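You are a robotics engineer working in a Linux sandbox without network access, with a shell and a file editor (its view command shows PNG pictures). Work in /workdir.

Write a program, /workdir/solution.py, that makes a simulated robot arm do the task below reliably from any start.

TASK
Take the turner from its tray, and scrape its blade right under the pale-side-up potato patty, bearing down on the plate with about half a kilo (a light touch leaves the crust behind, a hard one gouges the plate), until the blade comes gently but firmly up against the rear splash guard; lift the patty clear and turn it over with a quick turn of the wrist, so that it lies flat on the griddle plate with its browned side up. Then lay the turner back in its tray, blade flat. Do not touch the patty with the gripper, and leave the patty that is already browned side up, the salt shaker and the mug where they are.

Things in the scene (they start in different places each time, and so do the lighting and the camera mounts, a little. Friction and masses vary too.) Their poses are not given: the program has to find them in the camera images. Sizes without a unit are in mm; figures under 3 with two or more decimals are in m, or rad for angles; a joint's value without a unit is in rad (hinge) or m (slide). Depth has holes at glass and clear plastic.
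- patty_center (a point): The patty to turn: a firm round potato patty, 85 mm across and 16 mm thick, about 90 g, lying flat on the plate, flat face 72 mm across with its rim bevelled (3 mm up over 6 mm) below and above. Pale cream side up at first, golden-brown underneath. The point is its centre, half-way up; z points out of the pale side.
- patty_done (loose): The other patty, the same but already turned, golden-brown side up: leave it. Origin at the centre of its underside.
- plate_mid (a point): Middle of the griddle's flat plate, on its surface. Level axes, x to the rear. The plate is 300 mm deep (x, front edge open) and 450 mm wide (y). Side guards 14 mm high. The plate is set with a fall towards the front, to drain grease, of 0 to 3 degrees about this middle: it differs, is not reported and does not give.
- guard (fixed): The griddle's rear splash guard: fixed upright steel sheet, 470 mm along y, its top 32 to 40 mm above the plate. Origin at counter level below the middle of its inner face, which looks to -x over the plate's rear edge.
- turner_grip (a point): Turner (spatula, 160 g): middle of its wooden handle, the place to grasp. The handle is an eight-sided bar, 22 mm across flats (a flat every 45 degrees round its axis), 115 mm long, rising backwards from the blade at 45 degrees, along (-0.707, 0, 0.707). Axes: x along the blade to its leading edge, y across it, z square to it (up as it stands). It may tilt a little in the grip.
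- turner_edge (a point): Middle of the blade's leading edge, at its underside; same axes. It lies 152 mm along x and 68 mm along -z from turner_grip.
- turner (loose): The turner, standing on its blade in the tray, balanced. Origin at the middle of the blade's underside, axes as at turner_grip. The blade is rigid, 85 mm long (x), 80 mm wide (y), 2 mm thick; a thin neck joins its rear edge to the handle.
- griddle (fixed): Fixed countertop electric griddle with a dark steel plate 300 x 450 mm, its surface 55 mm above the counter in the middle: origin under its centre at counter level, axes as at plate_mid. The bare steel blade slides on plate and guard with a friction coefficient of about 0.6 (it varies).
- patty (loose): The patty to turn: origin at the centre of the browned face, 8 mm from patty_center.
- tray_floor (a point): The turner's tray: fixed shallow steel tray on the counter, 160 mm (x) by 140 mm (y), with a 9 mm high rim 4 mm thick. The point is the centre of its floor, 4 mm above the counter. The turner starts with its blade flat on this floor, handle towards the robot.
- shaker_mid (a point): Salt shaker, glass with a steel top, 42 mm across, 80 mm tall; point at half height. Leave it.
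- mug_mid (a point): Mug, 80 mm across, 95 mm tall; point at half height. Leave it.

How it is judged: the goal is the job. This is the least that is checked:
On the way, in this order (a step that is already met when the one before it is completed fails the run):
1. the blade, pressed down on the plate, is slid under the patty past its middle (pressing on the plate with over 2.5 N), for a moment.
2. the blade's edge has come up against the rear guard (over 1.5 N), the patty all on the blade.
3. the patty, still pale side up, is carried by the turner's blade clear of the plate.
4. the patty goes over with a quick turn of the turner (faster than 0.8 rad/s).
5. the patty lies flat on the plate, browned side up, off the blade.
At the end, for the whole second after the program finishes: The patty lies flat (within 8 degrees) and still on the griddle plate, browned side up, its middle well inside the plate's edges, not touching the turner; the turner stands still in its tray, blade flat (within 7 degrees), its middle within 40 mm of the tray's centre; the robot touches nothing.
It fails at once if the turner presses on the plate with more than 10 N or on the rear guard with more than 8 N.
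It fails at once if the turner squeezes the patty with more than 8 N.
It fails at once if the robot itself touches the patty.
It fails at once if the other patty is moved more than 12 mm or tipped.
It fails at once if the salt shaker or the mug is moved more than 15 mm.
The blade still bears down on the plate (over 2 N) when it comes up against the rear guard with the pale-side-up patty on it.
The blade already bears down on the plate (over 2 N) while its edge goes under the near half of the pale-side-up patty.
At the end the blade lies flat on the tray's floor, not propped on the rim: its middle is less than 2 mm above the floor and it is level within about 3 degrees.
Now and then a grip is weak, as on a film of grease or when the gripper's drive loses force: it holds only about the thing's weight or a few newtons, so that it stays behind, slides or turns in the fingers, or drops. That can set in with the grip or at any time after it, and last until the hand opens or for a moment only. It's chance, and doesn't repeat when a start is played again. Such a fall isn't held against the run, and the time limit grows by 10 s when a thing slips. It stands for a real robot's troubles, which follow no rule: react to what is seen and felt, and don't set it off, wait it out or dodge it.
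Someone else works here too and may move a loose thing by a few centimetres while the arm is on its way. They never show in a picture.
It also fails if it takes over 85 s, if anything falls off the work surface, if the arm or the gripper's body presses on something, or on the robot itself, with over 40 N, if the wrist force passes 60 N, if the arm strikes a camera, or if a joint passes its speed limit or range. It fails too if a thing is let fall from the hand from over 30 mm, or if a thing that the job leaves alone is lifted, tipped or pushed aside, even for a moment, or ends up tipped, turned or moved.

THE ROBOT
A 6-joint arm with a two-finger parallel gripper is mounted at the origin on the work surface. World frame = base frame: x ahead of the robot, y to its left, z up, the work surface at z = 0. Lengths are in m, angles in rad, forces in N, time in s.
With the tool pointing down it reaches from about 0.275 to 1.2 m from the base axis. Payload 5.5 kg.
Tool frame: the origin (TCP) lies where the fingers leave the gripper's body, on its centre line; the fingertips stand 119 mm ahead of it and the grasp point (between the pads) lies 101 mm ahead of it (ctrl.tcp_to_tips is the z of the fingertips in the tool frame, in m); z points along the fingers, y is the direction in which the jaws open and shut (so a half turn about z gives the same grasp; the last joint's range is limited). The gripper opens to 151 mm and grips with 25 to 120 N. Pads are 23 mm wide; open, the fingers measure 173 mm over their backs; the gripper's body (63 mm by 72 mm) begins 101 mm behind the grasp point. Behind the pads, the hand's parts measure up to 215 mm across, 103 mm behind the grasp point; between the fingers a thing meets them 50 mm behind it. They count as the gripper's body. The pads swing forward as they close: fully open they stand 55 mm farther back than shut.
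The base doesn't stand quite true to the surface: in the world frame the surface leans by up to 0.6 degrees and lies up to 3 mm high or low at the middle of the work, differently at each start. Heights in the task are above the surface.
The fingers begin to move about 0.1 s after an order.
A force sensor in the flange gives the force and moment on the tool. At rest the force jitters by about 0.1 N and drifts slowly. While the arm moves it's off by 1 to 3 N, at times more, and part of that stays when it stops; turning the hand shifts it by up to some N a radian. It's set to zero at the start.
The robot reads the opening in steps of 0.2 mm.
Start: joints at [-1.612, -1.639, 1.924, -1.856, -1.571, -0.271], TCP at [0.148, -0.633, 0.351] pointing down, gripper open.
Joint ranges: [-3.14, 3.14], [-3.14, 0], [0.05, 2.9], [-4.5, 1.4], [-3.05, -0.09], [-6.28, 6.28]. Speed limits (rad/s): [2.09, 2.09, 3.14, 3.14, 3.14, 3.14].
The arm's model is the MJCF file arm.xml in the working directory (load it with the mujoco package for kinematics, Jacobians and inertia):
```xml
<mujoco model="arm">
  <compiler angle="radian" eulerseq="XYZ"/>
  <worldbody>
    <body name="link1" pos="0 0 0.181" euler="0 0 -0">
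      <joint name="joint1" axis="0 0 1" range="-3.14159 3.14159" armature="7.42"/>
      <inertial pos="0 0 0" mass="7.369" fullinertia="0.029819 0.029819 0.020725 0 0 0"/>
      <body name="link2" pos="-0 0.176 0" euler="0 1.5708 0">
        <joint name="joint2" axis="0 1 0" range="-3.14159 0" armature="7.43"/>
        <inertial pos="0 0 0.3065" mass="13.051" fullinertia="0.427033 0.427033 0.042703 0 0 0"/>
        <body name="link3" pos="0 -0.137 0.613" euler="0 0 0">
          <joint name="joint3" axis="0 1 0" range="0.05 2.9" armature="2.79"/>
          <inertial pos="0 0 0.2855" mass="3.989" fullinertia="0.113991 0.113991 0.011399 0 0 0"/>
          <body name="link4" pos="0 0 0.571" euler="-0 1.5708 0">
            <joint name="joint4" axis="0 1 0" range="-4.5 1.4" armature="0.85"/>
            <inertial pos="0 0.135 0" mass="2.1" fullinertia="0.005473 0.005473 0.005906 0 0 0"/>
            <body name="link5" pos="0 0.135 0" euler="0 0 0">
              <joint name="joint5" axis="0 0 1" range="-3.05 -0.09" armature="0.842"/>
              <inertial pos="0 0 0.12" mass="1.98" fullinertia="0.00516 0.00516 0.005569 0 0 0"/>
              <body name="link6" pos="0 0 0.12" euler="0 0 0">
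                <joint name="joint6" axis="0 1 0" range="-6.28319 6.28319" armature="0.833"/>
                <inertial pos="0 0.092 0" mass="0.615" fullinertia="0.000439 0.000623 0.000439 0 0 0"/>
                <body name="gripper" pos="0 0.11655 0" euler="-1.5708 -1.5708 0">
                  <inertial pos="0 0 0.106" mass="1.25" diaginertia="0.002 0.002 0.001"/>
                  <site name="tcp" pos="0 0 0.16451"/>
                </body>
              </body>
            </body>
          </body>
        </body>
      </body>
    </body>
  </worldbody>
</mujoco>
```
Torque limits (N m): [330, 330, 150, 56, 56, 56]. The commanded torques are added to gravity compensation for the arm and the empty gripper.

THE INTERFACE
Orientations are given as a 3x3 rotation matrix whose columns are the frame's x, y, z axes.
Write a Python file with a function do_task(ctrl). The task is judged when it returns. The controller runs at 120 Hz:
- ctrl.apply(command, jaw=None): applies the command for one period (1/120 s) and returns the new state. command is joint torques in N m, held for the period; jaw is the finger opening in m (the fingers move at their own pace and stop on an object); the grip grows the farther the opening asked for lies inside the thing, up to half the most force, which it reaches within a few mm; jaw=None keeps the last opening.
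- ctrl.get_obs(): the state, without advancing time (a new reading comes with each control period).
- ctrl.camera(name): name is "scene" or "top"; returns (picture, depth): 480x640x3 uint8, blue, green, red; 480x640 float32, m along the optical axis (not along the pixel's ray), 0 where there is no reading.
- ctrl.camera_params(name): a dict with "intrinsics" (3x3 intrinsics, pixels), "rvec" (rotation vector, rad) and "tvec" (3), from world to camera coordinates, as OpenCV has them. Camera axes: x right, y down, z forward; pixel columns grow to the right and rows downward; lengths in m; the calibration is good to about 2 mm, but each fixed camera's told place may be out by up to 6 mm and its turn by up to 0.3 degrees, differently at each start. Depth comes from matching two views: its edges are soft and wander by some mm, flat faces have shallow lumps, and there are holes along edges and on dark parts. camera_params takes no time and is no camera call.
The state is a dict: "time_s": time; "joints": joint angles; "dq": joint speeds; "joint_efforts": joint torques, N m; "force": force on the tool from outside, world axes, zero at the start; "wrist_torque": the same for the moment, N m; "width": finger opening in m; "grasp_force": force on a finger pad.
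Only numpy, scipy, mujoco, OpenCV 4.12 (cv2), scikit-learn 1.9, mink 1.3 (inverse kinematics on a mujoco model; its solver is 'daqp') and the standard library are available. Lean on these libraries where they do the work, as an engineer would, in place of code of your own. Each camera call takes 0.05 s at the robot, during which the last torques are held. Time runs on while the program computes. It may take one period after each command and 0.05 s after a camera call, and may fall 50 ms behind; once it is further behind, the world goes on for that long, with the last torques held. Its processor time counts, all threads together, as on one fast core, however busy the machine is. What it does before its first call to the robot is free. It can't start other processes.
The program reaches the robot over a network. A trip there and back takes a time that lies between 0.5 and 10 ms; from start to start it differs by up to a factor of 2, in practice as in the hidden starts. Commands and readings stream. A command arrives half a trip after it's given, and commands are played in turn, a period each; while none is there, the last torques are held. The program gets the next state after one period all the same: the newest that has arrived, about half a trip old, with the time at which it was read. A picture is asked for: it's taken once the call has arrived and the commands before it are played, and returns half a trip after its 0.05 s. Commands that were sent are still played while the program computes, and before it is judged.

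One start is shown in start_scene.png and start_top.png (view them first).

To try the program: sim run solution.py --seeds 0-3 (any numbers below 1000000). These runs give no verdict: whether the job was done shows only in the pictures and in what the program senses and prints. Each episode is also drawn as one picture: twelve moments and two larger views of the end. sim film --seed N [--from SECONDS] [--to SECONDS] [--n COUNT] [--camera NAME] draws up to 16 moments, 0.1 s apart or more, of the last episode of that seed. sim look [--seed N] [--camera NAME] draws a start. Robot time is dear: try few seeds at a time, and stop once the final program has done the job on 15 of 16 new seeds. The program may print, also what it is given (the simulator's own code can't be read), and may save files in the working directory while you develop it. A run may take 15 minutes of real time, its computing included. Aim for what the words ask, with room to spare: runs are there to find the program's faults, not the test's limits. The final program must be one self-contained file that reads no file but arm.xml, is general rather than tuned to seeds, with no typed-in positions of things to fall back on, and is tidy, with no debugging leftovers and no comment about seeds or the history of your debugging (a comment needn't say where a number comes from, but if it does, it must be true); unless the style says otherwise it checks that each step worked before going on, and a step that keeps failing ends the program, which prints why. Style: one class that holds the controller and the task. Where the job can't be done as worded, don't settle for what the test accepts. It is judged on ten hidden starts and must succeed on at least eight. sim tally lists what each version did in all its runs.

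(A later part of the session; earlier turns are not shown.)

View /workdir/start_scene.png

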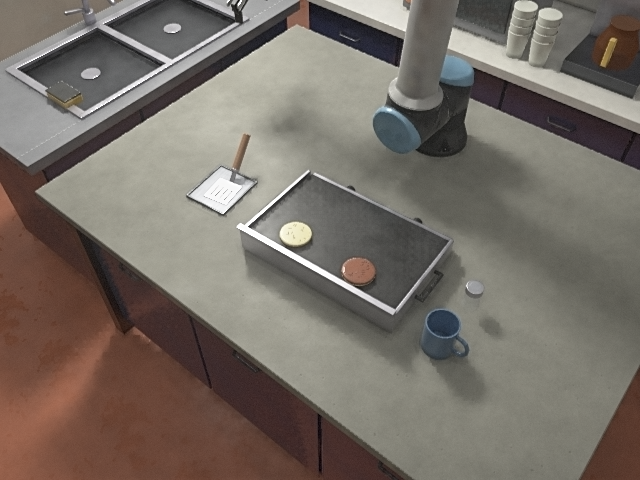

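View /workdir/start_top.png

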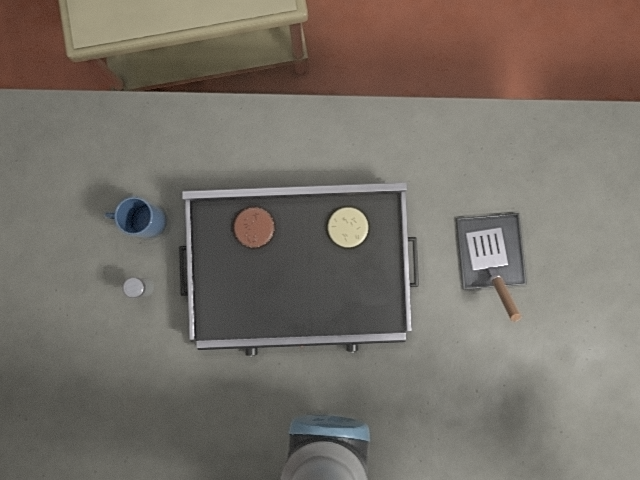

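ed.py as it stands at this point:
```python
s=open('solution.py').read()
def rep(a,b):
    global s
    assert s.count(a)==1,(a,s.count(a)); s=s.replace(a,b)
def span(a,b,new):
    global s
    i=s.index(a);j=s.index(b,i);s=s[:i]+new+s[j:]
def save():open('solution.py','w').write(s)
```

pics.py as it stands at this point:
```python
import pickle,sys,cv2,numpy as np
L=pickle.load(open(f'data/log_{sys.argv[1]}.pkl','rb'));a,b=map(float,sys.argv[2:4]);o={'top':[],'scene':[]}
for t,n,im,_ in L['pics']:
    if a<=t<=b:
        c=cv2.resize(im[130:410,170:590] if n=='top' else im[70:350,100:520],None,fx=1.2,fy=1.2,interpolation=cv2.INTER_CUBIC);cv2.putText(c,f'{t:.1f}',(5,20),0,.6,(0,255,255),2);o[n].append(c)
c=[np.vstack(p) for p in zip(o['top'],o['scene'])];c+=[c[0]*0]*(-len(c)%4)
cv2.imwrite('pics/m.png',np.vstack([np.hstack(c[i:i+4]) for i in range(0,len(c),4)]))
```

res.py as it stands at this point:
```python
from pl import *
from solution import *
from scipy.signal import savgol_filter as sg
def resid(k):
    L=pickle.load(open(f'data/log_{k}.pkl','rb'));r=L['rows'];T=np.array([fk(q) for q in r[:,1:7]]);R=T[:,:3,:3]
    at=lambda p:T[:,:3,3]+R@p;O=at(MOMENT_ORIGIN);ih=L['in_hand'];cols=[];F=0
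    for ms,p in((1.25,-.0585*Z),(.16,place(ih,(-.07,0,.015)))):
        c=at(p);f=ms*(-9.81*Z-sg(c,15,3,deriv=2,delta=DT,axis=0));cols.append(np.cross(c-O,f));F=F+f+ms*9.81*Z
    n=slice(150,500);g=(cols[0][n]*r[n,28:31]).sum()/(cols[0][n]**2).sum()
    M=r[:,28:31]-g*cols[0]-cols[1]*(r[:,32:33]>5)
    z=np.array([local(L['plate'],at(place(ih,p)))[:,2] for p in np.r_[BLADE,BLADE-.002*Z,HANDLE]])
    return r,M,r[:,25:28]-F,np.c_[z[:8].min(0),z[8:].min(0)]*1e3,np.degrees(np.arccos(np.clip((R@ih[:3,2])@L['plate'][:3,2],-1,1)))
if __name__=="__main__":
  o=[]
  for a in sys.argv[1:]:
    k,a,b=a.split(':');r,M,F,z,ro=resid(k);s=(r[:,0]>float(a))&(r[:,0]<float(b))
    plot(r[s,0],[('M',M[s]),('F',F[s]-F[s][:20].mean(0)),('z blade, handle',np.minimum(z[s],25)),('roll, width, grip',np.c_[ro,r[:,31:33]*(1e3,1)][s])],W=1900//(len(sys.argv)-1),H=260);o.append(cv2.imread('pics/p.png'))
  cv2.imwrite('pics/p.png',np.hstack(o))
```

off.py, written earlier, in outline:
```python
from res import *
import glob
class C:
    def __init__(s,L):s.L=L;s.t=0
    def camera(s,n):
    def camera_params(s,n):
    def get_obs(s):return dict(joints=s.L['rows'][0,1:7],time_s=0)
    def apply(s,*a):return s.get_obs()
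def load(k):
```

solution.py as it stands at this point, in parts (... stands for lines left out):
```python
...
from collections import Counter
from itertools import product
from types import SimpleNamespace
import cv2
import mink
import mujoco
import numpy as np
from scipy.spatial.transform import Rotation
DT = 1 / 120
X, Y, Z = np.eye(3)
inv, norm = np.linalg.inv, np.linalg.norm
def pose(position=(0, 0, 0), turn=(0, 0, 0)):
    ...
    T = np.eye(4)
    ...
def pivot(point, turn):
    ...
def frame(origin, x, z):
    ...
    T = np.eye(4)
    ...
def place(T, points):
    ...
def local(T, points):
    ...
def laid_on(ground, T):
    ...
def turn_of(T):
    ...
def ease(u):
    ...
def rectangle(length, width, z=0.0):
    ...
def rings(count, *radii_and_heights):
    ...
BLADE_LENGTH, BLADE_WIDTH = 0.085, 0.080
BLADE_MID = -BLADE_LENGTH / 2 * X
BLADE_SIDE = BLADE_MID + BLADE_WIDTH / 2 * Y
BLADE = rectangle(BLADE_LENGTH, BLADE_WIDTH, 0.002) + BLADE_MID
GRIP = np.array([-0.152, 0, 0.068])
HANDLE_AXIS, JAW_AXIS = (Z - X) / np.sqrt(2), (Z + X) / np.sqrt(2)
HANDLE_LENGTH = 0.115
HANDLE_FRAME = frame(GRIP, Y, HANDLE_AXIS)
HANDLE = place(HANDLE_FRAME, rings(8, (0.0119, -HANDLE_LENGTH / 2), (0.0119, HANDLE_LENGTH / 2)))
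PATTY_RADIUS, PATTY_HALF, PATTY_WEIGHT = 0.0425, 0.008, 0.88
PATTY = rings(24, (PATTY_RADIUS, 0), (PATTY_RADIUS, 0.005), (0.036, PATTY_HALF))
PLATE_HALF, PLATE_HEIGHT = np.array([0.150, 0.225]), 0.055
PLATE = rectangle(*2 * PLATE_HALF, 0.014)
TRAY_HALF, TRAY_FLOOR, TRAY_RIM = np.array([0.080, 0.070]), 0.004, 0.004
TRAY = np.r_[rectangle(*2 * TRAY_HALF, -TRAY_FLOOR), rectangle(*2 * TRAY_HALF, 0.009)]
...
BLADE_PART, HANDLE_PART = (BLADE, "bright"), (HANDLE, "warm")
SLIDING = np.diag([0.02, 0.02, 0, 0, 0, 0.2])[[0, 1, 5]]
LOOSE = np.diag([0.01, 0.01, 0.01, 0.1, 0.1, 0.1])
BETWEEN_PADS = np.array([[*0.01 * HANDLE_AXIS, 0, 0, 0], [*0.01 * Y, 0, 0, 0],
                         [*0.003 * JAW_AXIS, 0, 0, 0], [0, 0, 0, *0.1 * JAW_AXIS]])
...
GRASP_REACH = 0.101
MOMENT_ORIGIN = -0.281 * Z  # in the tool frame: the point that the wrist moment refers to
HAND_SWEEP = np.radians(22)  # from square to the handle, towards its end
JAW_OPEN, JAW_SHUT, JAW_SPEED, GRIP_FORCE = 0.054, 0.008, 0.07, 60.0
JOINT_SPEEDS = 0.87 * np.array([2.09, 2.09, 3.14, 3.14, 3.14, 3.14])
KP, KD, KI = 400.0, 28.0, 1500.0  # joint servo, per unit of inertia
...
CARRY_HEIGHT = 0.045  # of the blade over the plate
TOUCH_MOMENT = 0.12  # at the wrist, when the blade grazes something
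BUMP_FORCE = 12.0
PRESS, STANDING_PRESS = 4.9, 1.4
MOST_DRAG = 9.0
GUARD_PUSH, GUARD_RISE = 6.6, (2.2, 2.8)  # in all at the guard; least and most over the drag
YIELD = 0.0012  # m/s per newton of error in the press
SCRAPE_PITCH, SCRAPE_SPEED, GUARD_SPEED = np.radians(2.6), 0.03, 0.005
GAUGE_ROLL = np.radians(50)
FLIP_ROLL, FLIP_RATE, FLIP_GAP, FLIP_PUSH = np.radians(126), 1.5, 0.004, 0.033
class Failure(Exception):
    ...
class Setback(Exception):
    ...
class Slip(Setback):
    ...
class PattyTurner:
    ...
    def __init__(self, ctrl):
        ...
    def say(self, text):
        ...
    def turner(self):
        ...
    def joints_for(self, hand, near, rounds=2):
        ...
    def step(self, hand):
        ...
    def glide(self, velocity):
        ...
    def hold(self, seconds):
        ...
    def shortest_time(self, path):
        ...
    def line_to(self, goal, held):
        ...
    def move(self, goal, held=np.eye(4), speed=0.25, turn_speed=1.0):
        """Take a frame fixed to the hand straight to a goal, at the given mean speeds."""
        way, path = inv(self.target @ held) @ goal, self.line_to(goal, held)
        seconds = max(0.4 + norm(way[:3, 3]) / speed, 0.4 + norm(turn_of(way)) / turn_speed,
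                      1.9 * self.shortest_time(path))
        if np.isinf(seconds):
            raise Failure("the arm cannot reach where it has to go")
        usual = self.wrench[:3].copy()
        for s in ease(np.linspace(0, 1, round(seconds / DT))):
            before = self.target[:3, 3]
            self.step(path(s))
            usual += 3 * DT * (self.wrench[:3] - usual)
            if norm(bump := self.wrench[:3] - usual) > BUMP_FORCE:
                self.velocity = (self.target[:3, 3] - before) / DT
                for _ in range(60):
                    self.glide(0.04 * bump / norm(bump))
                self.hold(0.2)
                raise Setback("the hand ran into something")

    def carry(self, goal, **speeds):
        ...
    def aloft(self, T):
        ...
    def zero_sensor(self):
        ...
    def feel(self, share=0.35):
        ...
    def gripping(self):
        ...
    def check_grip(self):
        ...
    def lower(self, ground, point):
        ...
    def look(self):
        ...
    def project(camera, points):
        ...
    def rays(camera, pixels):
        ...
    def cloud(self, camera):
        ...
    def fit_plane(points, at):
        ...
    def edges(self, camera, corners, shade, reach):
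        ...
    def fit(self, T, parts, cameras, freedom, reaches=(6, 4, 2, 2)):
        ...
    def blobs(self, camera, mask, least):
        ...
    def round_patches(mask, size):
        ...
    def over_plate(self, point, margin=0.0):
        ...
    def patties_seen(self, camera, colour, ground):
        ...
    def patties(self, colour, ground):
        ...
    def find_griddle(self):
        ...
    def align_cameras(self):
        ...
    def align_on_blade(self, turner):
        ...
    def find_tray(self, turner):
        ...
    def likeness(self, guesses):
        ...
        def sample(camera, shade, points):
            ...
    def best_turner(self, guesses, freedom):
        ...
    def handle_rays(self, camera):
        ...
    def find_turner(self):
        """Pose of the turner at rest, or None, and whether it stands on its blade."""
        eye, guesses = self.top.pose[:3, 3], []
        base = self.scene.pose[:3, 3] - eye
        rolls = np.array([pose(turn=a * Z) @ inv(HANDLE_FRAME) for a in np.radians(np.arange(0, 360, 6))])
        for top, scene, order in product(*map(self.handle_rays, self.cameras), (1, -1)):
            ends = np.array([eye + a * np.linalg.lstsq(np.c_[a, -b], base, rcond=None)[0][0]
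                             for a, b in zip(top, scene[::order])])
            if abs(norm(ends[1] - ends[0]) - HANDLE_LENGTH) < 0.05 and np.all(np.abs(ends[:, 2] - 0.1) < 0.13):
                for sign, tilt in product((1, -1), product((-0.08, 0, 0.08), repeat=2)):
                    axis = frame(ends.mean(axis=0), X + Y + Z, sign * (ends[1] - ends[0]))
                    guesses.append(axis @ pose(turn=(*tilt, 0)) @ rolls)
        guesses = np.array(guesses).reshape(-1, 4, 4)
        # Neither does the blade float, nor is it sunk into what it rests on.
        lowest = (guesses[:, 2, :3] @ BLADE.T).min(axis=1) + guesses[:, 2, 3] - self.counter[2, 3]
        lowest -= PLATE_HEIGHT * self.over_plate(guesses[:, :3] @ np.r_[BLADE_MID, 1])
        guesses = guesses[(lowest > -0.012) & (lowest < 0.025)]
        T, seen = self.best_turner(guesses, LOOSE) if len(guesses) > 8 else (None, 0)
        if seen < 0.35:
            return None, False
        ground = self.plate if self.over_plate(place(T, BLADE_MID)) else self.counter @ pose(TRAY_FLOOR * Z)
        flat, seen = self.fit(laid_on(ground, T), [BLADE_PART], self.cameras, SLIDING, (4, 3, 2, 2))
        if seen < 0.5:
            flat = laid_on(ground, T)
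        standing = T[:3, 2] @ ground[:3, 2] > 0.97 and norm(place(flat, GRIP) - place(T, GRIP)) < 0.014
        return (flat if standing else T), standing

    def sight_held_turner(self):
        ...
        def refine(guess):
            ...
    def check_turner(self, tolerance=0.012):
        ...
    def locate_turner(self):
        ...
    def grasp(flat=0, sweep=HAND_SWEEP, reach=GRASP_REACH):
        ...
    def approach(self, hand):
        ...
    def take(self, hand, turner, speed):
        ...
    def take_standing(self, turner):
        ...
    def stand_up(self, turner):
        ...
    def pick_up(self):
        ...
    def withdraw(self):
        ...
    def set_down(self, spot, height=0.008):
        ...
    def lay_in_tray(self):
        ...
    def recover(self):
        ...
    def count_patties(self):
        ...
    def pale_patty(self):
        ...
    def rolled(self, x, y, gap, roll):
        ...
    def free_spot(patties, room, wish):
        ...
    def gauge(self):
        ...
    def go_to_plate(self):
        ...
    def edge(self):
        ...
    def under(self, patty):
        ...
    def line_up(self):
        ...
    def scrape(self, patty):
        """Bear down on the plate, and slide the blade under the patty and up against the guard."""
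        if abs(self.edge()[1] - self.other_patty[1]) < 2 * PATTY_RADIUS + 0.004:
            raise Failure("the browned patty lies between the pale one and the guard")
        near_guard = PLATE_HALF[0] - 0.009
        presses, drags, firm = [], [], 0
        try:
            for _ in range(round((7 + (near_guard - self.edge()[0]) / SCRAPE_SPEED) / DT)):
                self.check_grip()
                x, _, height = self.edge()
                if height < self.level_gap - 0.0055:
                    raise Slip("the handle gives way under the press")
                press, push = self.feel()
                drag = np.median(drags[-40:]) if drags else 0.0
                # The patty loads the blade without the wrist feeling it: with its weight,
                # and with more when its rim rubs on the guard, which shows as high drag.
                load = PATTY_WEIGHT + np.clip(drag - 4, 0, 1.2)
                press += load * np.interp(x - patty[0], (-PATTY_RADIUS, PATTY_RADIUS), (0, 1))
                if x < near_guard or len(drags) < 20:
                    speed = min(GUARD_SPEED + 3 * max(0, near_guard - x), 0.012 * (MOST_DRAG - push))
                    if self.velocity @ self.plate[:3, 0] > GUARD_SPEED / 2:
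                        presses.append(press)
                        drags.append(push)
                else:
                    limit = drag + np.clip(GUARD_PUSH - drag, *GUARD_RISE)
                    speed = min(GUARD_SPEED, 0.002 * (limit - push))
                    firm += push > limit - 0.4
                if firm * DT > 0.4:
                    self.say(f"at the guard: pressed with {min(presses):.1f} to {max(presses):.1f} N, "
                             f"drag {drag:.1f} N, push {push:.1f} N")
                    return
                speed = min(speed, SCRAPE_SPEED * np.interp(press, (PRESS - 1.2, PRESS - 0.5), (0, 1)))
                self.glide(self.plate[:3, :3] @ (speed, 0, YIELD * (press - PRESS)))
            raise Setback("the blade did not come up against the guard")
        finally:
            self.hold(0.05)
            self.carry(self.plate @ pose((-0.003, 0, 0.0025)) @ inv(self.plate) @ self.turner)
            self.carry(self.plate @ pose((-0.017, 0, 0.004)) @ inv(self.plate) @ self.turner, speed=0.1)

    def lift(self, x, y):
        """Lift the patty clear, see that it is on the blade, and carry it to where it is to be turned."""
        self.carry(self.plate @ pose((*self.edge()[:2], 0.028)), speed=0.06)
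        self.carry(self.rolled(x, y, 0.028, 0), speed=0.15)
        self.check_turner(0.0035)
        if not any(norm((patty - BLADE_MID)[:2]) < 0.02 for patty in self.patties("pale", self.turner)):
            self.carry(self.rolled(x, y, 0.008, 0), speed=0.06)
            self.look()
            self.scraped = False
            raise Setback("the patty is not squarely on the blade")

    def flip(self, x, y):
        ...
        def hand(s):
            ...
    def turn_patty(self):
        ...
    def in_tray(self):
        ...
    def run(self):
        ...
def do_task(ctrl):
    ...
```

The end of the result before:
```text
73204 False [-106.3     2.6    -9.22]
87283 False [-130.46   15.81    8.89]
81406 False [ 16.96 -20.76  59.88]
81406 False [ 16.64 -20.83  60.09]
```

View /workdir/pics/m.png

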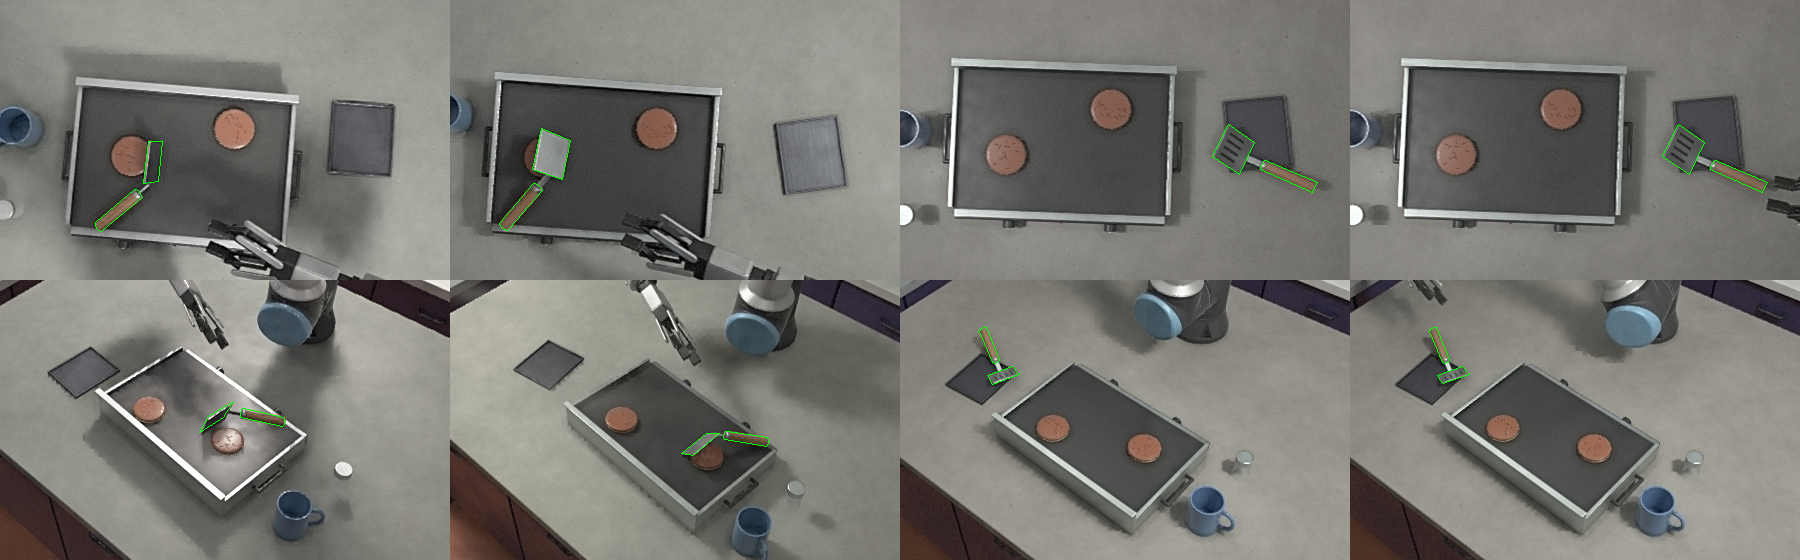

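```bash
cd /workdir; python - <<'E'
from ed import *
rep('raise Setback("the hand ran into something")','raise (Setback if self.in_hand is None else Slip)("ran into something")')
save()
E
echo 'FAULT={32388:(21,.25,.023),47847:(26.9,.2,.023),73204:(29.3,.2,.023),87283:(32,.6,.05),81406:(35.6,.6,.05)}' > f.py
cat solution.py e3.py f.py log.py > t.py; sim run t.py --seeds 9-13 > o.txt; cat o.txt | grep -v -E "printed|turner None T|^ +[0-4]\.[0-9] s"
```

```text
seed 9: ran (55.78 s, 0.12 s of it while the program computed)
  peaks (forces smoothed over 0.04 s; joint_speed as a share of its limit): {'wrist_N': 6.9, 'joint_speed': 0.88}
    log 32388 (21, 0.25, 0.023)
      7.1 s     sight True [2.2 0.3 0.9] -1.5 seen 1.00
      7.1 s  holding the turner
     10.0 s     sight True [2.8 0.2 1.5] -0.9 seen 0.97
     13.5 s     touch -3.5
     15.0 s     sight True [2.9 0.3 1.5] -0.9 seen 0.98
     16.0 s     sight True [2.6 0.2 1.3] -0.9 seen 1.00
     17.7 s     touch -0.0
     18.0 s     scrape [ 0.069 -0.09   0.008] other [0.07  0.098 0.008]
     22.2 s  the grip has weakened to 45 N
     22.5 s     sight True [2.7 0.2 1.7] -1.2 seen 0.74
     24.2 s     touch 1.3
     26.6 s     turner (array([ 72.4, 276.8,  51.7]), array([-0.1, -1.9, -0.8])) True
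     27.6 s     turner (array([ 72.4, 276.8,  51.7]), array([-0.1, -1.9, -0.9])) True
     30.5 s     sight True [2.  0.4 1.3] -1.6 seen 0.74
     30.5 s  holding the turner
     32.0 s     touch 0.8
     32.3 s     scrape [ 0.088 -0.089  0.008] other [0.07  0.098 0.008]
     37.1 s  at the guard: pressed with 3.9 to 5.4 N, drag 2.8 N, push 6.0 N
     38.2 s     stop [146.5 -89.4   0.3]
     40.5 s     sight True [2.7 0.5 0.3] -1.1 seen 0.75
     43.4 s  turned the wrist at 1.3 rad/s
     46.6 s  the patty lies browned side up, (-41, -34) mm from the plate's middle
     47.0 s     sight True [3.4 5.1 1.7] 0.5 seen 0.98
     48.9 s     sight True [2.8 5.5 0.9] 0.6 seen 0.90
     49.9 s     sight True [2.8 5.4 1.8] 0.1 seen 1.00
     51.9 s     touch -0.4
     54.2 s     turner (array([-0. ,  0.6, -0. ]), array([0. , 0. , 1.5])) True
     54.2 s  done: the turner stands in its tray
     54.2 s     end [array([0.07 , 0.098, 0.008]), array([-0.041, -0.034,  0.008])]
seed 10: ran (61.13 s, 0.07 s of it while the program computed)
  peaks (forces smoothed over 0.04 s; joint_speed as a share of its limit): {'wrist_N': 7.0, 'joint_speed': 0.87}
    log 47847 (26.9, 0.2, 0.023)
      7.0 s     sight True [ 0.6 -0.  -0.2] -0.8 seen 1.00
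      7.0 s  holding the turner
      9.8 s     sight True [ 1.3 -0.1 -1.3] -0.6 seen 1.00
     13.3 s     touch -3.4
     14.9 s     sight True [ 1.3 -0.  -1.1] -0.8 seen 1.00
     16.2 s     sight True [ 2.9 -6.7 -1.2] -3.3 seen 1.00
     16.2 s  the turner has moved 7 mm and 3 degrees in the fingers
     16.6 s     sight True [ 2.9 -6.7 -1.2] -3.3 seen 1.00
     18.7 s     touch -1.5
     21.0 s     turner (array([ 70.3, 457.4,  50.1]), array([ -0.2,  -2.2, -12.2])) True
     22.0 s     turner (array([ 70.3, 457.4,  50.1]), array([ -0.2,  -2.2, -12.2])) True
     24.1 s  the grip has weakened to 46 N
     24.5 s     sight True [ 1.5  0.  -0.4] -0.4 seen 1.00
     26.5 s     touch -1.7
     28.9 s     turner (array([ 72.1, 457.2,  50.2]), array([ -0.1,  -2.2, -12.3])) True
     29.9 s     turner (array([ 72.1, 457.2,  50.2]), array([ -0.1,  -2.2, -12.3])) True
     32.8 s     sight True [ 1.3  0.3 -0.9] -0.4 seen 1.00
     32.8 s  holding the turner
     34.7 s     touch -2.0
     34.9 s     scrape [0.079 0.114 0.008] other [ 0.083 -0.092  0.008]
     41.6 s  at the guard: pressed with 3.9 to 5.5 N, drag 3.1 N, push 6.1 N
     42.7 s     stop [147.9 113.9  -2.6]
     45.2 s     sight True [ 0.5 -0.3 -2.1] -0.4 seen 0.72
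     48.1 s  turned the wrist at 1.4 rad/s
     51.5 s  the patty lies browned side up, (-30, 108) mm from the plate's middle
     51.9 s     sight True [ 1.4  4.3 -0.5] 1.1 seen 1.00
     54.3 s     sight True [ 0.4  4.1 -0.4] 1.4 seen 0.88
     55.3 s     sight True [0.7 4.3 0.6] 1.1 seen 1.00
     57.3 s     touch -0.3
     59.6 s     turner (array([-0.4,  0.5,  0. ]), array([0. , 0. , 0.4])) True
     59.6 s  done: the turner stands in its tray
     59.6 s     end [array([ 0.083, -0.092,  0.008]), array([-0.03 ,  0.108,  0.008])]
seed 11: ran (65.13 s, 0.07 s of it while the program computed)
  peaks (forces smoothed over 0.04 s; joint_speed as a share of its limit): {'wrist_N': 6.57, 'joint_speed': 0.88}
    log 73204 (29.3, 0.2, 0.023)
      6.0 s  the grip has weakened to 5 N
      6.4 s     sight True [-0.3  0.2  0. ] -1.0 seen 1.00
      7.2 s     sight True [ 0.6  0.9 -2.2] -1.9 seen 1.00
      9.0 s     touch 1.1
     11.3 s     turner (array([-0.5, -0.9,  0. ]), array([-0., -0.,  2.])) True
     12.3 s     turner (array([-0.5, -0.9, -0. ]), array([-0. , -0. ,  1.9])) True
     15.4 s     sight True [0.  0.8 0.3] -1.8 seen 1.00
     15.4 s  holding the turner
     18.6 s     sight True [ 0.1 -0.5  1.5] -0.9 seen 1.00
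     21.4 s     touch 2.5
     23.0 s     sight True [ 0.2 -0.6  1.3] -0.9 seen 1.00
     24.3 s     sight True [-0.2 -1.   0.9] -0.7 seen 1.00
     25.9 s     touch 0.9
     26.2 s     scrape [0.091 0.103 0.008] other [ 0.085 -0.106  0.008]
     30.5 s  the grip has weakened to 50 N
     31.1 s     sight True [-1.7 -0.9 -0.8] -0.2 seen 0.64
     32.8 s     touch 0.1
     35.2 s     turner (array([-47.2, 494.8,  52.4]), array([ 0. , -1.5,  0.6])) True
     36.1 s     turner (array([-47.3, 494.7,  52.4]), array([ 0. , -1.5,  0.6])) True
     39.4 s     sight True [-0.8  0.7 -0.6] -0.3 seen 0.63
     39.4 s  holding the turner
     40.9 s     touch 0.0
     41.2 s     scrape [0.085 0.102 0.008] other [ 0.085 -0.106  0.008]
     45.3 s  at the guard: pressed with 3.9 to 6.0 N, drag 3.0 N, push 6.1 N
     46.3 s     stop [147.2 103.5  -0. ]
     48.6 s     sight True [0.2 1.1 0.1] -0.4 seen 0.78
     51.6 s  turned the wrist at 1.2 rad/s
     55.4 s  the patty lies browned side up, (-6, 105) mm from the plate's middle
     55.7 s     sight True [0.4 5.6 0.5] 1.2 seen 1.00
     58.4 s     sight True [ 0.5  7.2 -0.9] 1.1 seen 0.89
     59.4 s     sight True [ 0.2  6.8 -1.1] 0.5 seen 1.00
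     61.3 s     touch 0.2
     63.6 s     turner (array([-0.3, -0.6,  0. ]), array([-0. , -0. ,  1.3])) True
     63.6 s  done: the turner stands in its tray
     63.6 s     end [array([ 0.085, -0.106,  0.008]), array([-0.006,  0.105,  0.008])]
seed 12: ran (39.41 s, 0.13 s of it while the program computed)
  peaks (forces smoothed over 0.04 s; joint_speed as a share of its limit): {'wrist_N': 7.75, 'joint_speed': 0.87}
    log 87283 (32, 0.6, 0.05)
      7.0 s     sight True [1.7 0.9 0.8] -0.8 seen 1.00
      7.0 s  holding the turner
     10.3 s     sight True [ 2.  -0.6 -0.8] -0.5 seen 0.98
     13.8 s     touch -3.1
     15.3 s     sight True [ 2.1 -0.4 -0.8] -0.7 seen 0.98
     16.6 s     sight True [ 2.5 -1.  -0.8] -0.5 seen 0.98
     18.5 s     touch -1.4
     18.8 s     scrape [0.09  0.11  0.008] other [ 0.072 -0.107  0.008]
     25.2 s  at the guard: pressed with 3.8 to 5.6 N, drag 4.2 N, push 6.5 N
     26.2 s     stop [147.9 110.4  -2.2]
     28.6 s     sight True [ 1.9 -1.8 -2.2] -0.1 seen 0.77
     31.6 s  turned the wrist at 1.3 rad/s
     36.2 s  the handle is not between the fingers
     38.0 s     turner (array([ 86.7, 569.8,  80.4]), array([-159.3,   58.7,   41.1])) False
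     38.0 s  the turner has fallen
    Traceback (most recent call last):
      File "/workdir/t.py", line 983, in do_task
        try: main(r)
             ~~~~^^^
      File "/workdir/t.py", line 968, in main
        r.run();r.say(f"   end {r.patties('brown',r.plate)}");r.hold(.2)
        ~~~~~^^
      File "/workdir/t.py", line 940, in run
        action()
        ~~~~~~^^
      File "/workdir/t.py", line 677, in pick_up
        (self.take_standing if standing else self.stand_up)(turner)
        ~~~~~~~~~~~~~~~~~~~~~~~~~~~~~~~~~~~~~~~~~~~~~~~~~~~^^^^^^^^
      File "/workdir/t.py", line 664, in stand_up
        raise Failure("the turner lies so that the hand cannot take it and stand it up")
    program.Failure: the turner lies so that the hand cannot take it and stand it up
seed 13: ran (66.9 s, 0.05 s of it while the program computed)
  peaks (forces smoothed over 0.04 s; joint_speed as a share of its limit): {'wrist_N': 7.18, 'joint_speed': 0.88}
    log 81406 (35.6, 0.6, 0.05)
      7.1 s     sight True [1.6 0.4 0.8] -1.1 seen 1.00
      7.1 s  holding the turner
     10.4 s     sight True [1.2 0.1 0.3] -0.9 seen 1.00
     13.7 s     touch -2.0
     15.3 s     sight True [1.3 0.2 0.4] -0.8 seen 1.00
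     16.6 s     sight True [ 1.3 -0.1  0.3] -0.4 seen 1.00
     18.4 s     touch -0.3
     18.6 s     scrape [0.09  0.114 0.008] other [ 0.071 -0.102  0.008]
     24.9 s  at the guard: pressed with 3.9 to 5.5 N, drag 3.3 N, push 6.3 N
     25.9 s     stop [147.4 114.3  -1.1]
     28.3 s     sight True [1.  0.5 0.4] -0.4 seen 0.77
     31.0 s  turned the wrist at 1.5 rad/s
     34.2 s  the patty lies browned side up, (-35, 116) mm from the plate's middle
     34.5 s     sight True [1.8 7.3 1.8] 2.5 seen 1.00
     37.1 s  the turner was lost on the way to the tray
     38.9 s     turner (array([ 11.1, 275.7,  51.1]), array([-0.2, -0.3, 47.3])) True
     39.4 s     turner (array([ 11. , 275.7,  51.1]), array([-0.2, -0.3, 47.3])) True
     42.7 s     turner (array([ 11.1, 275.7,  51.1]), array([-0.2, -0.3, 47.3])) True
     44.8 s  the handle is not between the fingers
     46.6 s     turner (array([ 15.1, 266.2,  66.8]), array([  3.4, -20. ,  27.6])) False
     47.1 s     turner (array([ 15.1, 266.2,  66.6]), array([  3.1, -20.2,  27.7])) False
     47.1 s  the turner has fallen
     59.5 s     touch 1.4
     61.6 s     turner None False
     65.4 s     turner (array([-0.9,  2.5,  0. ]), array([-0. , -0. , -0.2])) True
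     65.4 s  done: the turner stands in its tray
     65.4 s     end [array([ 0.071, -0.102,  0.008]), array([-0.035,  0.116,  0.008])]
seed 9 drawn, picture: /workdir/pics/film_37_9.png
seed 10 drawn, picture: /workdir/pics/film_37_10.png
seed 11 drawn, picture: /workdir/pics/film_37_11.png
seed 12 drawn, picture: /workdir/pics/film_37_12.png
seed 13 drawn, picture: /workdir/pics/film_37_13.png
5 run
```

```bash
cd /workdir; python pics.py 81406 38.9 47; python res.py 81406:42:46 32388:20.5:31 73204:29:40 47847:14:25
```

View /workdir/pics/m.png

View /workdir/pics/p.png

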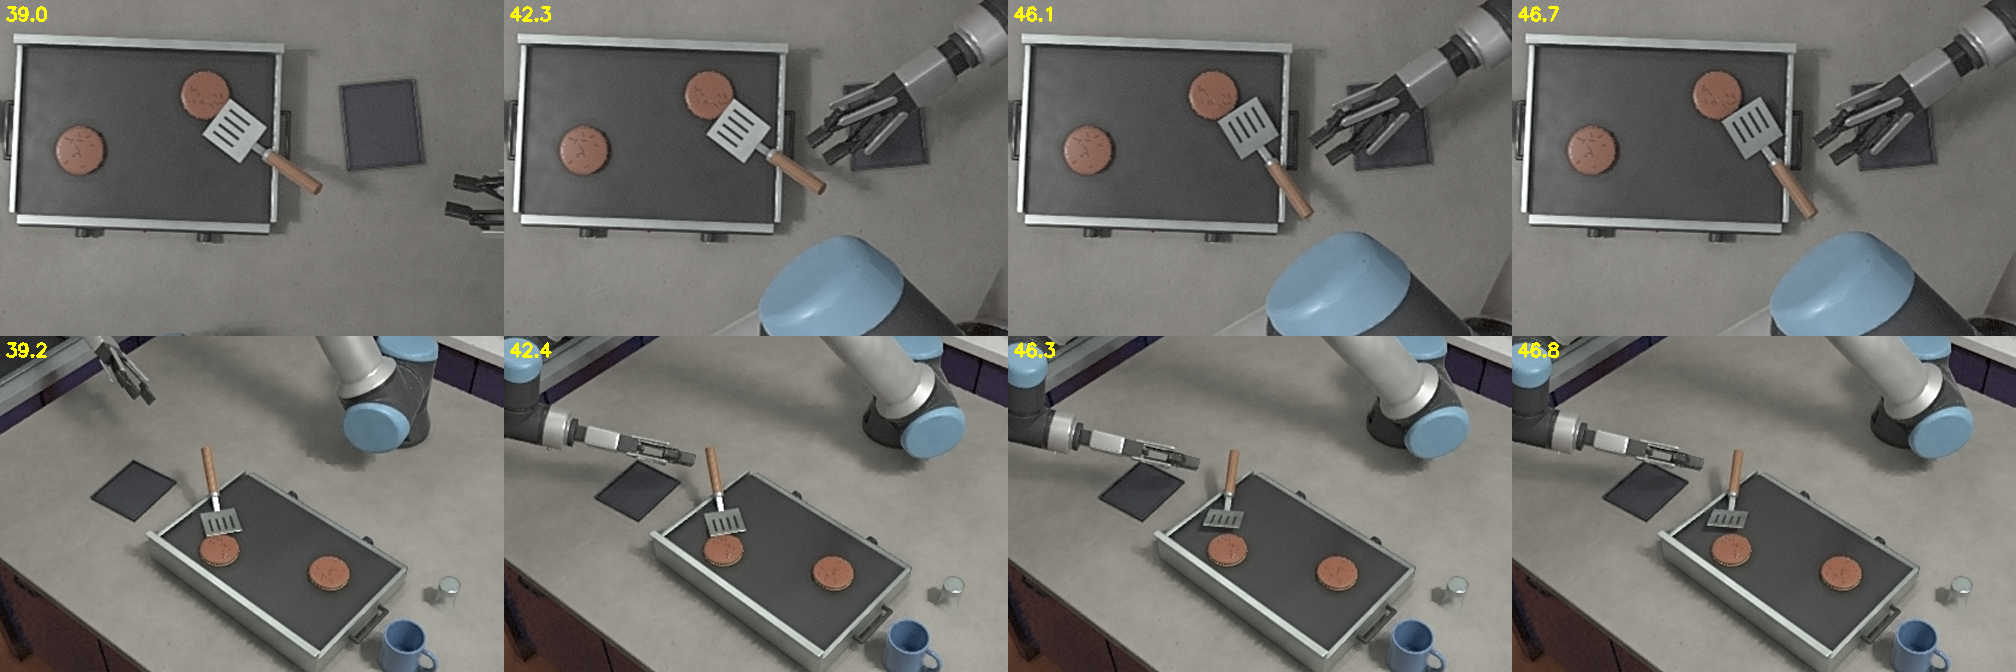

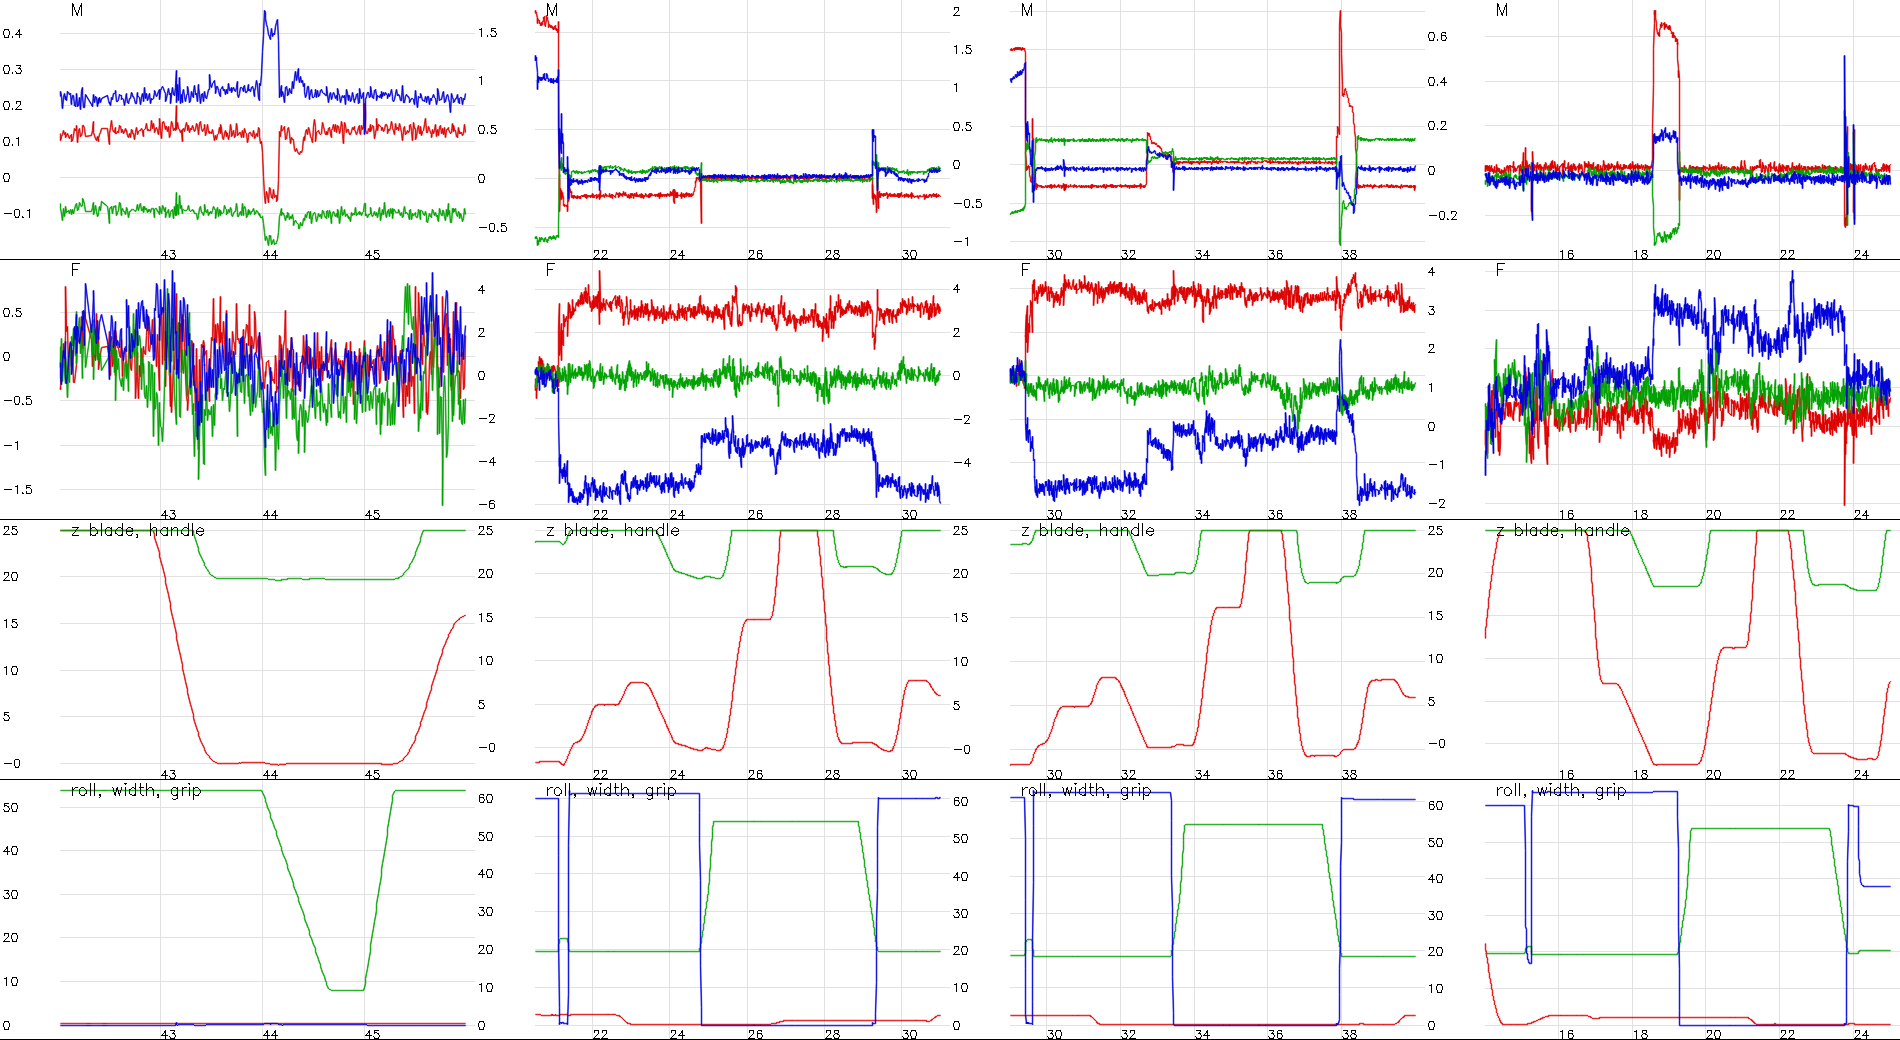

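```bash
cd /workdir; cat > o3.py <<'E'
from off import *
for k,tt in((81406,(39,42.3,65)),(32388,(26.2,27.2,54)),(73204,(35,63.3)),(47847,(28.6,59.3)),(2290,(1,3.3,42)),(76683,(1,3.3,43))):
  try:r,at,ts=load(k)
  except Exception: continue
  bt=r.best_turner;keep=[]
  r.best_turner=lambda *a:(keep.append(bt(*a)),keep[-1])[1]
  for t in tt:
    at(t);F,s=r.find_turner();T,seen=keep[-1]
    print(k,t,s,'tilt',np.degrees(np.arccos(min(1,T[:3,2]@F[:3,2]))).round(1),'grip',(norm(place(F,GRIP)-place(T,GRIP))*1e3).round(1),round(seen,2),'flat',r.fit(F,[BLADE_PART],r.cameras,SLIDING,(2,))[1].round(2))
E
python o3.py
```

```text
81406 39 True tilt 7.2 grip 10.2 0.89 flat 0.81
81406 42.3 True tilt 7.6 grip 11.1 0.88 flat 0.81
81406 65 True tilt 2.6 grip 5.1 0.86 flat 1.0
32388 26.2 True tilt 2.3 grip 3.1 0.82 flat 0.75
32388 27.2 True tilt 2.0 grip 3.1 0.81 flat 0.75
32388 54 True tilt 2.4 grip 3.9 0.88 flat 1.0
73204 35 True tilt 1.8 grip 3.1 0.76 flat 0.64
73204 63.3 True tilt 2.4 grip 5.4 0.93 flat 1.0
47847 28.6 True tilt 1.6 grip 1.9 0.93 flat 1.0
47847 59.3 True tilt 1.7 grip 3.0 0.94 flat 1.0
2290 1 True tilt 0.5 grip 1.7 0.73 flat 1.0
2290 3.3 True tilt 2.0 grip 5.2 0.83 flat 1.0
2290 42 True tilt 2.1 grip 6.1 0.85 flat 1.0
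```

```bash
cd /workdir; python - <<'E'
from ed import *
rep("        standing = T[:3, 2] @ ground[:3, 2] > 0.97 and norm(","        tilt = norm(T[:3, 2] - ground[:3, 2])\n        standing = tilt < (0.2 if seen > 0.93 else 0.1) and norm(")
rep("        presses, drags, firm = [], [], 0\n","""        rims = patty[0] + np.array([-PATTY_RADIUS, PATTY_RADIUS])
        zeroed_with = PATTY_WEIGHT * np.interp(self.edge()[0], rims, (0, 1))
        presses, drags, firm = [], [], 0
""")
rep("press += load * np.interp(x - patty[0], (-PATTY_RADIUS, PATTY_RADIUS), (0, 1))","press += load * np.interp(x, rims, (0, 1)) - zeroed_with")
span("""        if not any(norm((patty - BLADE_MID)""","            raise Setback(\"the patty is not sq",'''        if not any(norm((patty - BLADE_MID)[:2]) < 0.015 for patty in self.patties("pale", self.turner)):
            # Let it slide off, to be scraped up afresh.
            self.carry(self.rolled(x, y + 0.05, 0.028, 0), speed=0.1)
            for side in (y + 0.05, y - 0.03):
                self.carry(self.rolled(x, side, self.rolled_gap + 0.008, GAUGE_ROLL), speed=0.1)
            self.carry(self.rolled(x, y - 0.02, 0.028, 0))
            self.scraped = False
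            self.check_turner()
''')
save()
E
cat > f.py <<'E'
FAULT={73204:(29.5,.2,.023),2290:(26.9,.12,.023)}
_pp=PattyTurner.pale_patty;_sc=PattyTurner.scrape
def _a(s):return _pp(s)+(0,.024*(s.ctrl.k==76683 and not hasattr(s,'once')),0)
def _b(s,p):s.once=1;_sc(s,p)
PattyTurner.pale_patty,PattyTurner.scrape=_a,_b
E
cat solution.py e3.py f.py log.py > t.py; sim run t.py --seeds 8,11,15 > o.txt; cat o.txt | grep -v -E "printed|turner None T|^ +[0-4]\.[0-9] s"
```

```text
seed 8: stopped at 95.01 s: out of time (95.01 s)
  peaks (forces smoothed over 0.04 s; joint_speed as a share of its limit): {'wrist_N': 11.18, 'joint_speed': 0.87}
    log 2290 (26.9, 0.12, 0.023)
      6.9 s     sight True [2.3 1.7 2.3] -1.4 seen 1.00
      6.9 s  holding the turner
      7.8 s  the grip has weakened to 42 N
      8.2 s     sight True [ 6.1  1.1 -0.5] -1.2 seen 1.00
      9.2 s     sight True [ 6.4  0.8 -0.2] -2.0 seen 1.00
     10.9 s     touch 1.5
     13.3 s     turner (array([-0.5, -1.2, -0. ]), array([-0. ,  0. ,  1.4])) True
     14.3 s     turner (array([-0.4, -1.2, -0. ]), array([-0. , -0. ,  1.3])) True
     17.4 s     sight True [2.3 1.8 2.5] -1.6 seen 1.00
     17.4 s  holding the turner
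     20.6 s     sight True [3.4 0.2 0.8] -0.9 seen 1.00
     23.5 s     touch 2.1
     25.1 s     sight True [3.5 0.3 0.8] -0.9 seen 1.00
     26.1 s     sight True [3.2 0.4 1.4] -1.1 seen 1.00
     27.1 s     touch 6.0
     27.4 s     scrape [ 0.073 -0.109  0.008] other [0.072 0.099 0.008]
     35.0 s  at the guard: pressed with 3.9 to 5.5 N, drag 3.7 N, push 6.9 N
     36.1 s     stop [ 148.6 -108.9    2.5]
     38.2 s     sight True [ 2.   0.3 -1.2] -0.3 seen 0.72
     41.3 s  turned the wrist at 1.2 rad/s
     45.0 s  the patty lies browned side up, (-39, -39) mm from the plate's middle
     45.3 s     sight True [3.9 6.4 1.7] 1.2 seen 1.00
     47.6 s     sight True [3.2 8.1 2.8] 1.9 seen 1.00
     48.6 s     sight True [3.4 7.7 3. ] 0.9 seen 1.00
     50.4 s     touch 1.4
     52.8 s     turner (array([ 2.3, -7.9,  4.5]), array([ 14.6,  -0.1, -11.7])) False
     53.3 s     turner (array([ 3.4, -3.8,  6.9]), array([13.7,  0.1, -9.7])) False
     53.3 s  the turner has fallen
     63.9 s     touch 15.7
     66.0 s     turner None False
     69.6 s     turner (array([-3.7, -8. , 11.3]), array([ 18.7,  -6.6, -10.6])) False
     70.1 s     turner (array([ -4.2, -10. ,   9.9]), array([ 17.1,  -6.9, -10.1])) False
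     70.1 s  the turner has fallen
     78.9 s     touch 20.0
     81.3 s     turner None False
     84.8 s     turner (array([1.9, 4.4, 9.3]), array([ 17.4,  -2.8, -10. ])) False
     85.3 s     turner (array([-1.1, 11.2, -0. ]), array([-0. ,  0. ,  3.6])) True
     87.8 s     turner (array([-1.1, 11.2, -0. ]), array([-0. ,  0. ,  3.7])) True
     90.9 s     sight True [2.4 1.4 2. ] -1.3 seen 0.99
     90.9 s  holding the turner
     91.7 s     sight True [2.5 1.7 2.3] -1.7 seen 1.00
     93.4 s     touch 1.7
seed 11: ran (44.62 s, 0.05 s of it while the program computed)
  peaks (forces smoothed over 0.04 s; joint_speed as a share of its limit): {'wrist_N': 7.31, 'joint_speed': 0.88}
    log 73204 (29.5, 0.2, 0.023)
      7.0 s     sight True [0.  0.8 0.2] -1.8 seen 1.00
      7.0 s  holding the turner
     10.1 s     sight True [ 0.2 -0.4  1.5] -0.9 seen 1.00
     13.0 s     touch 2.6
     14.5 s     sight True [ 0.1 -0.5  1.3] -0.8 seen 1.00
     15.9 s     sight True [-0.2 -0.9  0.8] -0.6 seen 1.00
     17.5 s     touch 0.9
     17.8 s     scrape [0.091 0.103 0.008] other [ 0.085 -0.106  0.008]
     24.2 s  at the guard: pressed with 3.8 to 5.7 N, drag 3.5 N, push 6.5 N
     25.3 s     stop [148.3 103.3   0.7]
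     27.5 s     sight True [-0.5 -0.7  0.7] -0.5 seen 0.77
     30.5 s  turned the wrist at 1.3 rad/s
     34.3 s  the patty lies browned side up, (-6, 121) mm from the plate's middle
     34.8 s     sight True [-3.1 44.5  0.4] 11.4 seen 1.00
     34.8 s  the turner has moved 45 mm and 11 degrees in the fingers
     35.2 s     sight True [-3.1 44.5  0.5] 11.3 seen 1.00
     38.1 s     sight True [-2.6 46.7 -0.4] 11.5 seen 0.97
     39.1 s     sight True [-2.8 46.3 -0.4] 11.1 seen 1.00
     40.7 s     touch 2.1
     43.1 s     turner (array([-0.5, -1.3,  0. ]), array([-0. ,  0. ,  1.5])) True
     43.1 s  done: the turner stands in its tray
     43.1 s     end [array([ 0.085, -0.106,  0.008]), array([-0.006,  0.121,  0.008])]
seed 15: stopped at 34.88 s: the arm or the gripper's body pressed on something with over 40 N (34.88 s)
  peaks (forces smoothed over 0.04 s; joint_speed as a share of its limit): {'wrist_N': 44.38, 'joint_speed': 0.61}
    log 76683 None
      7.0 s     sight True [ 0.   0.7 -0.2] -0.9 seen 0.98
      7.0 s  holding the turner
     10.1 s     sight True [-0.6  0.2 -0.2] -1.1 seen 0.98
     13.6 s     touch -3.0
     15.1 s     sight True [-0.6  0.2 -0.3] -0.9 seen 0.98
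     16.5 s     sight True [-0.8  0.6 -0.6] -0.7 seen 0.98
     18.5 s     touch -2.5
     18.8 s     scrape [0.08  0.138 0.008] other [ 0.082 -0.087  0.008]
     25.4 s  at the guard: pressed with 3.9 to 5.7 N, drag 3.4 N, push 6.2 N
     26.4 s     stop [147.5 138.4  -2.7]
     29.1 s     sight True [-0.7  1.  -2. ] 0.0 seen 0.69
     34.1 s     sight True [-0.8  2.9 -0.5] 0.4 seen 0.98
     34.1 s  the patty is not squarely on the blade
seed 8 drawn, picture: /workdir/pics/film_40_8.png
seed 11 drawn, picture: /workdir/pics/film_40_11.png
seed 15 drawn, picture: /workdir/pics/film_40_15.png
3 run
```

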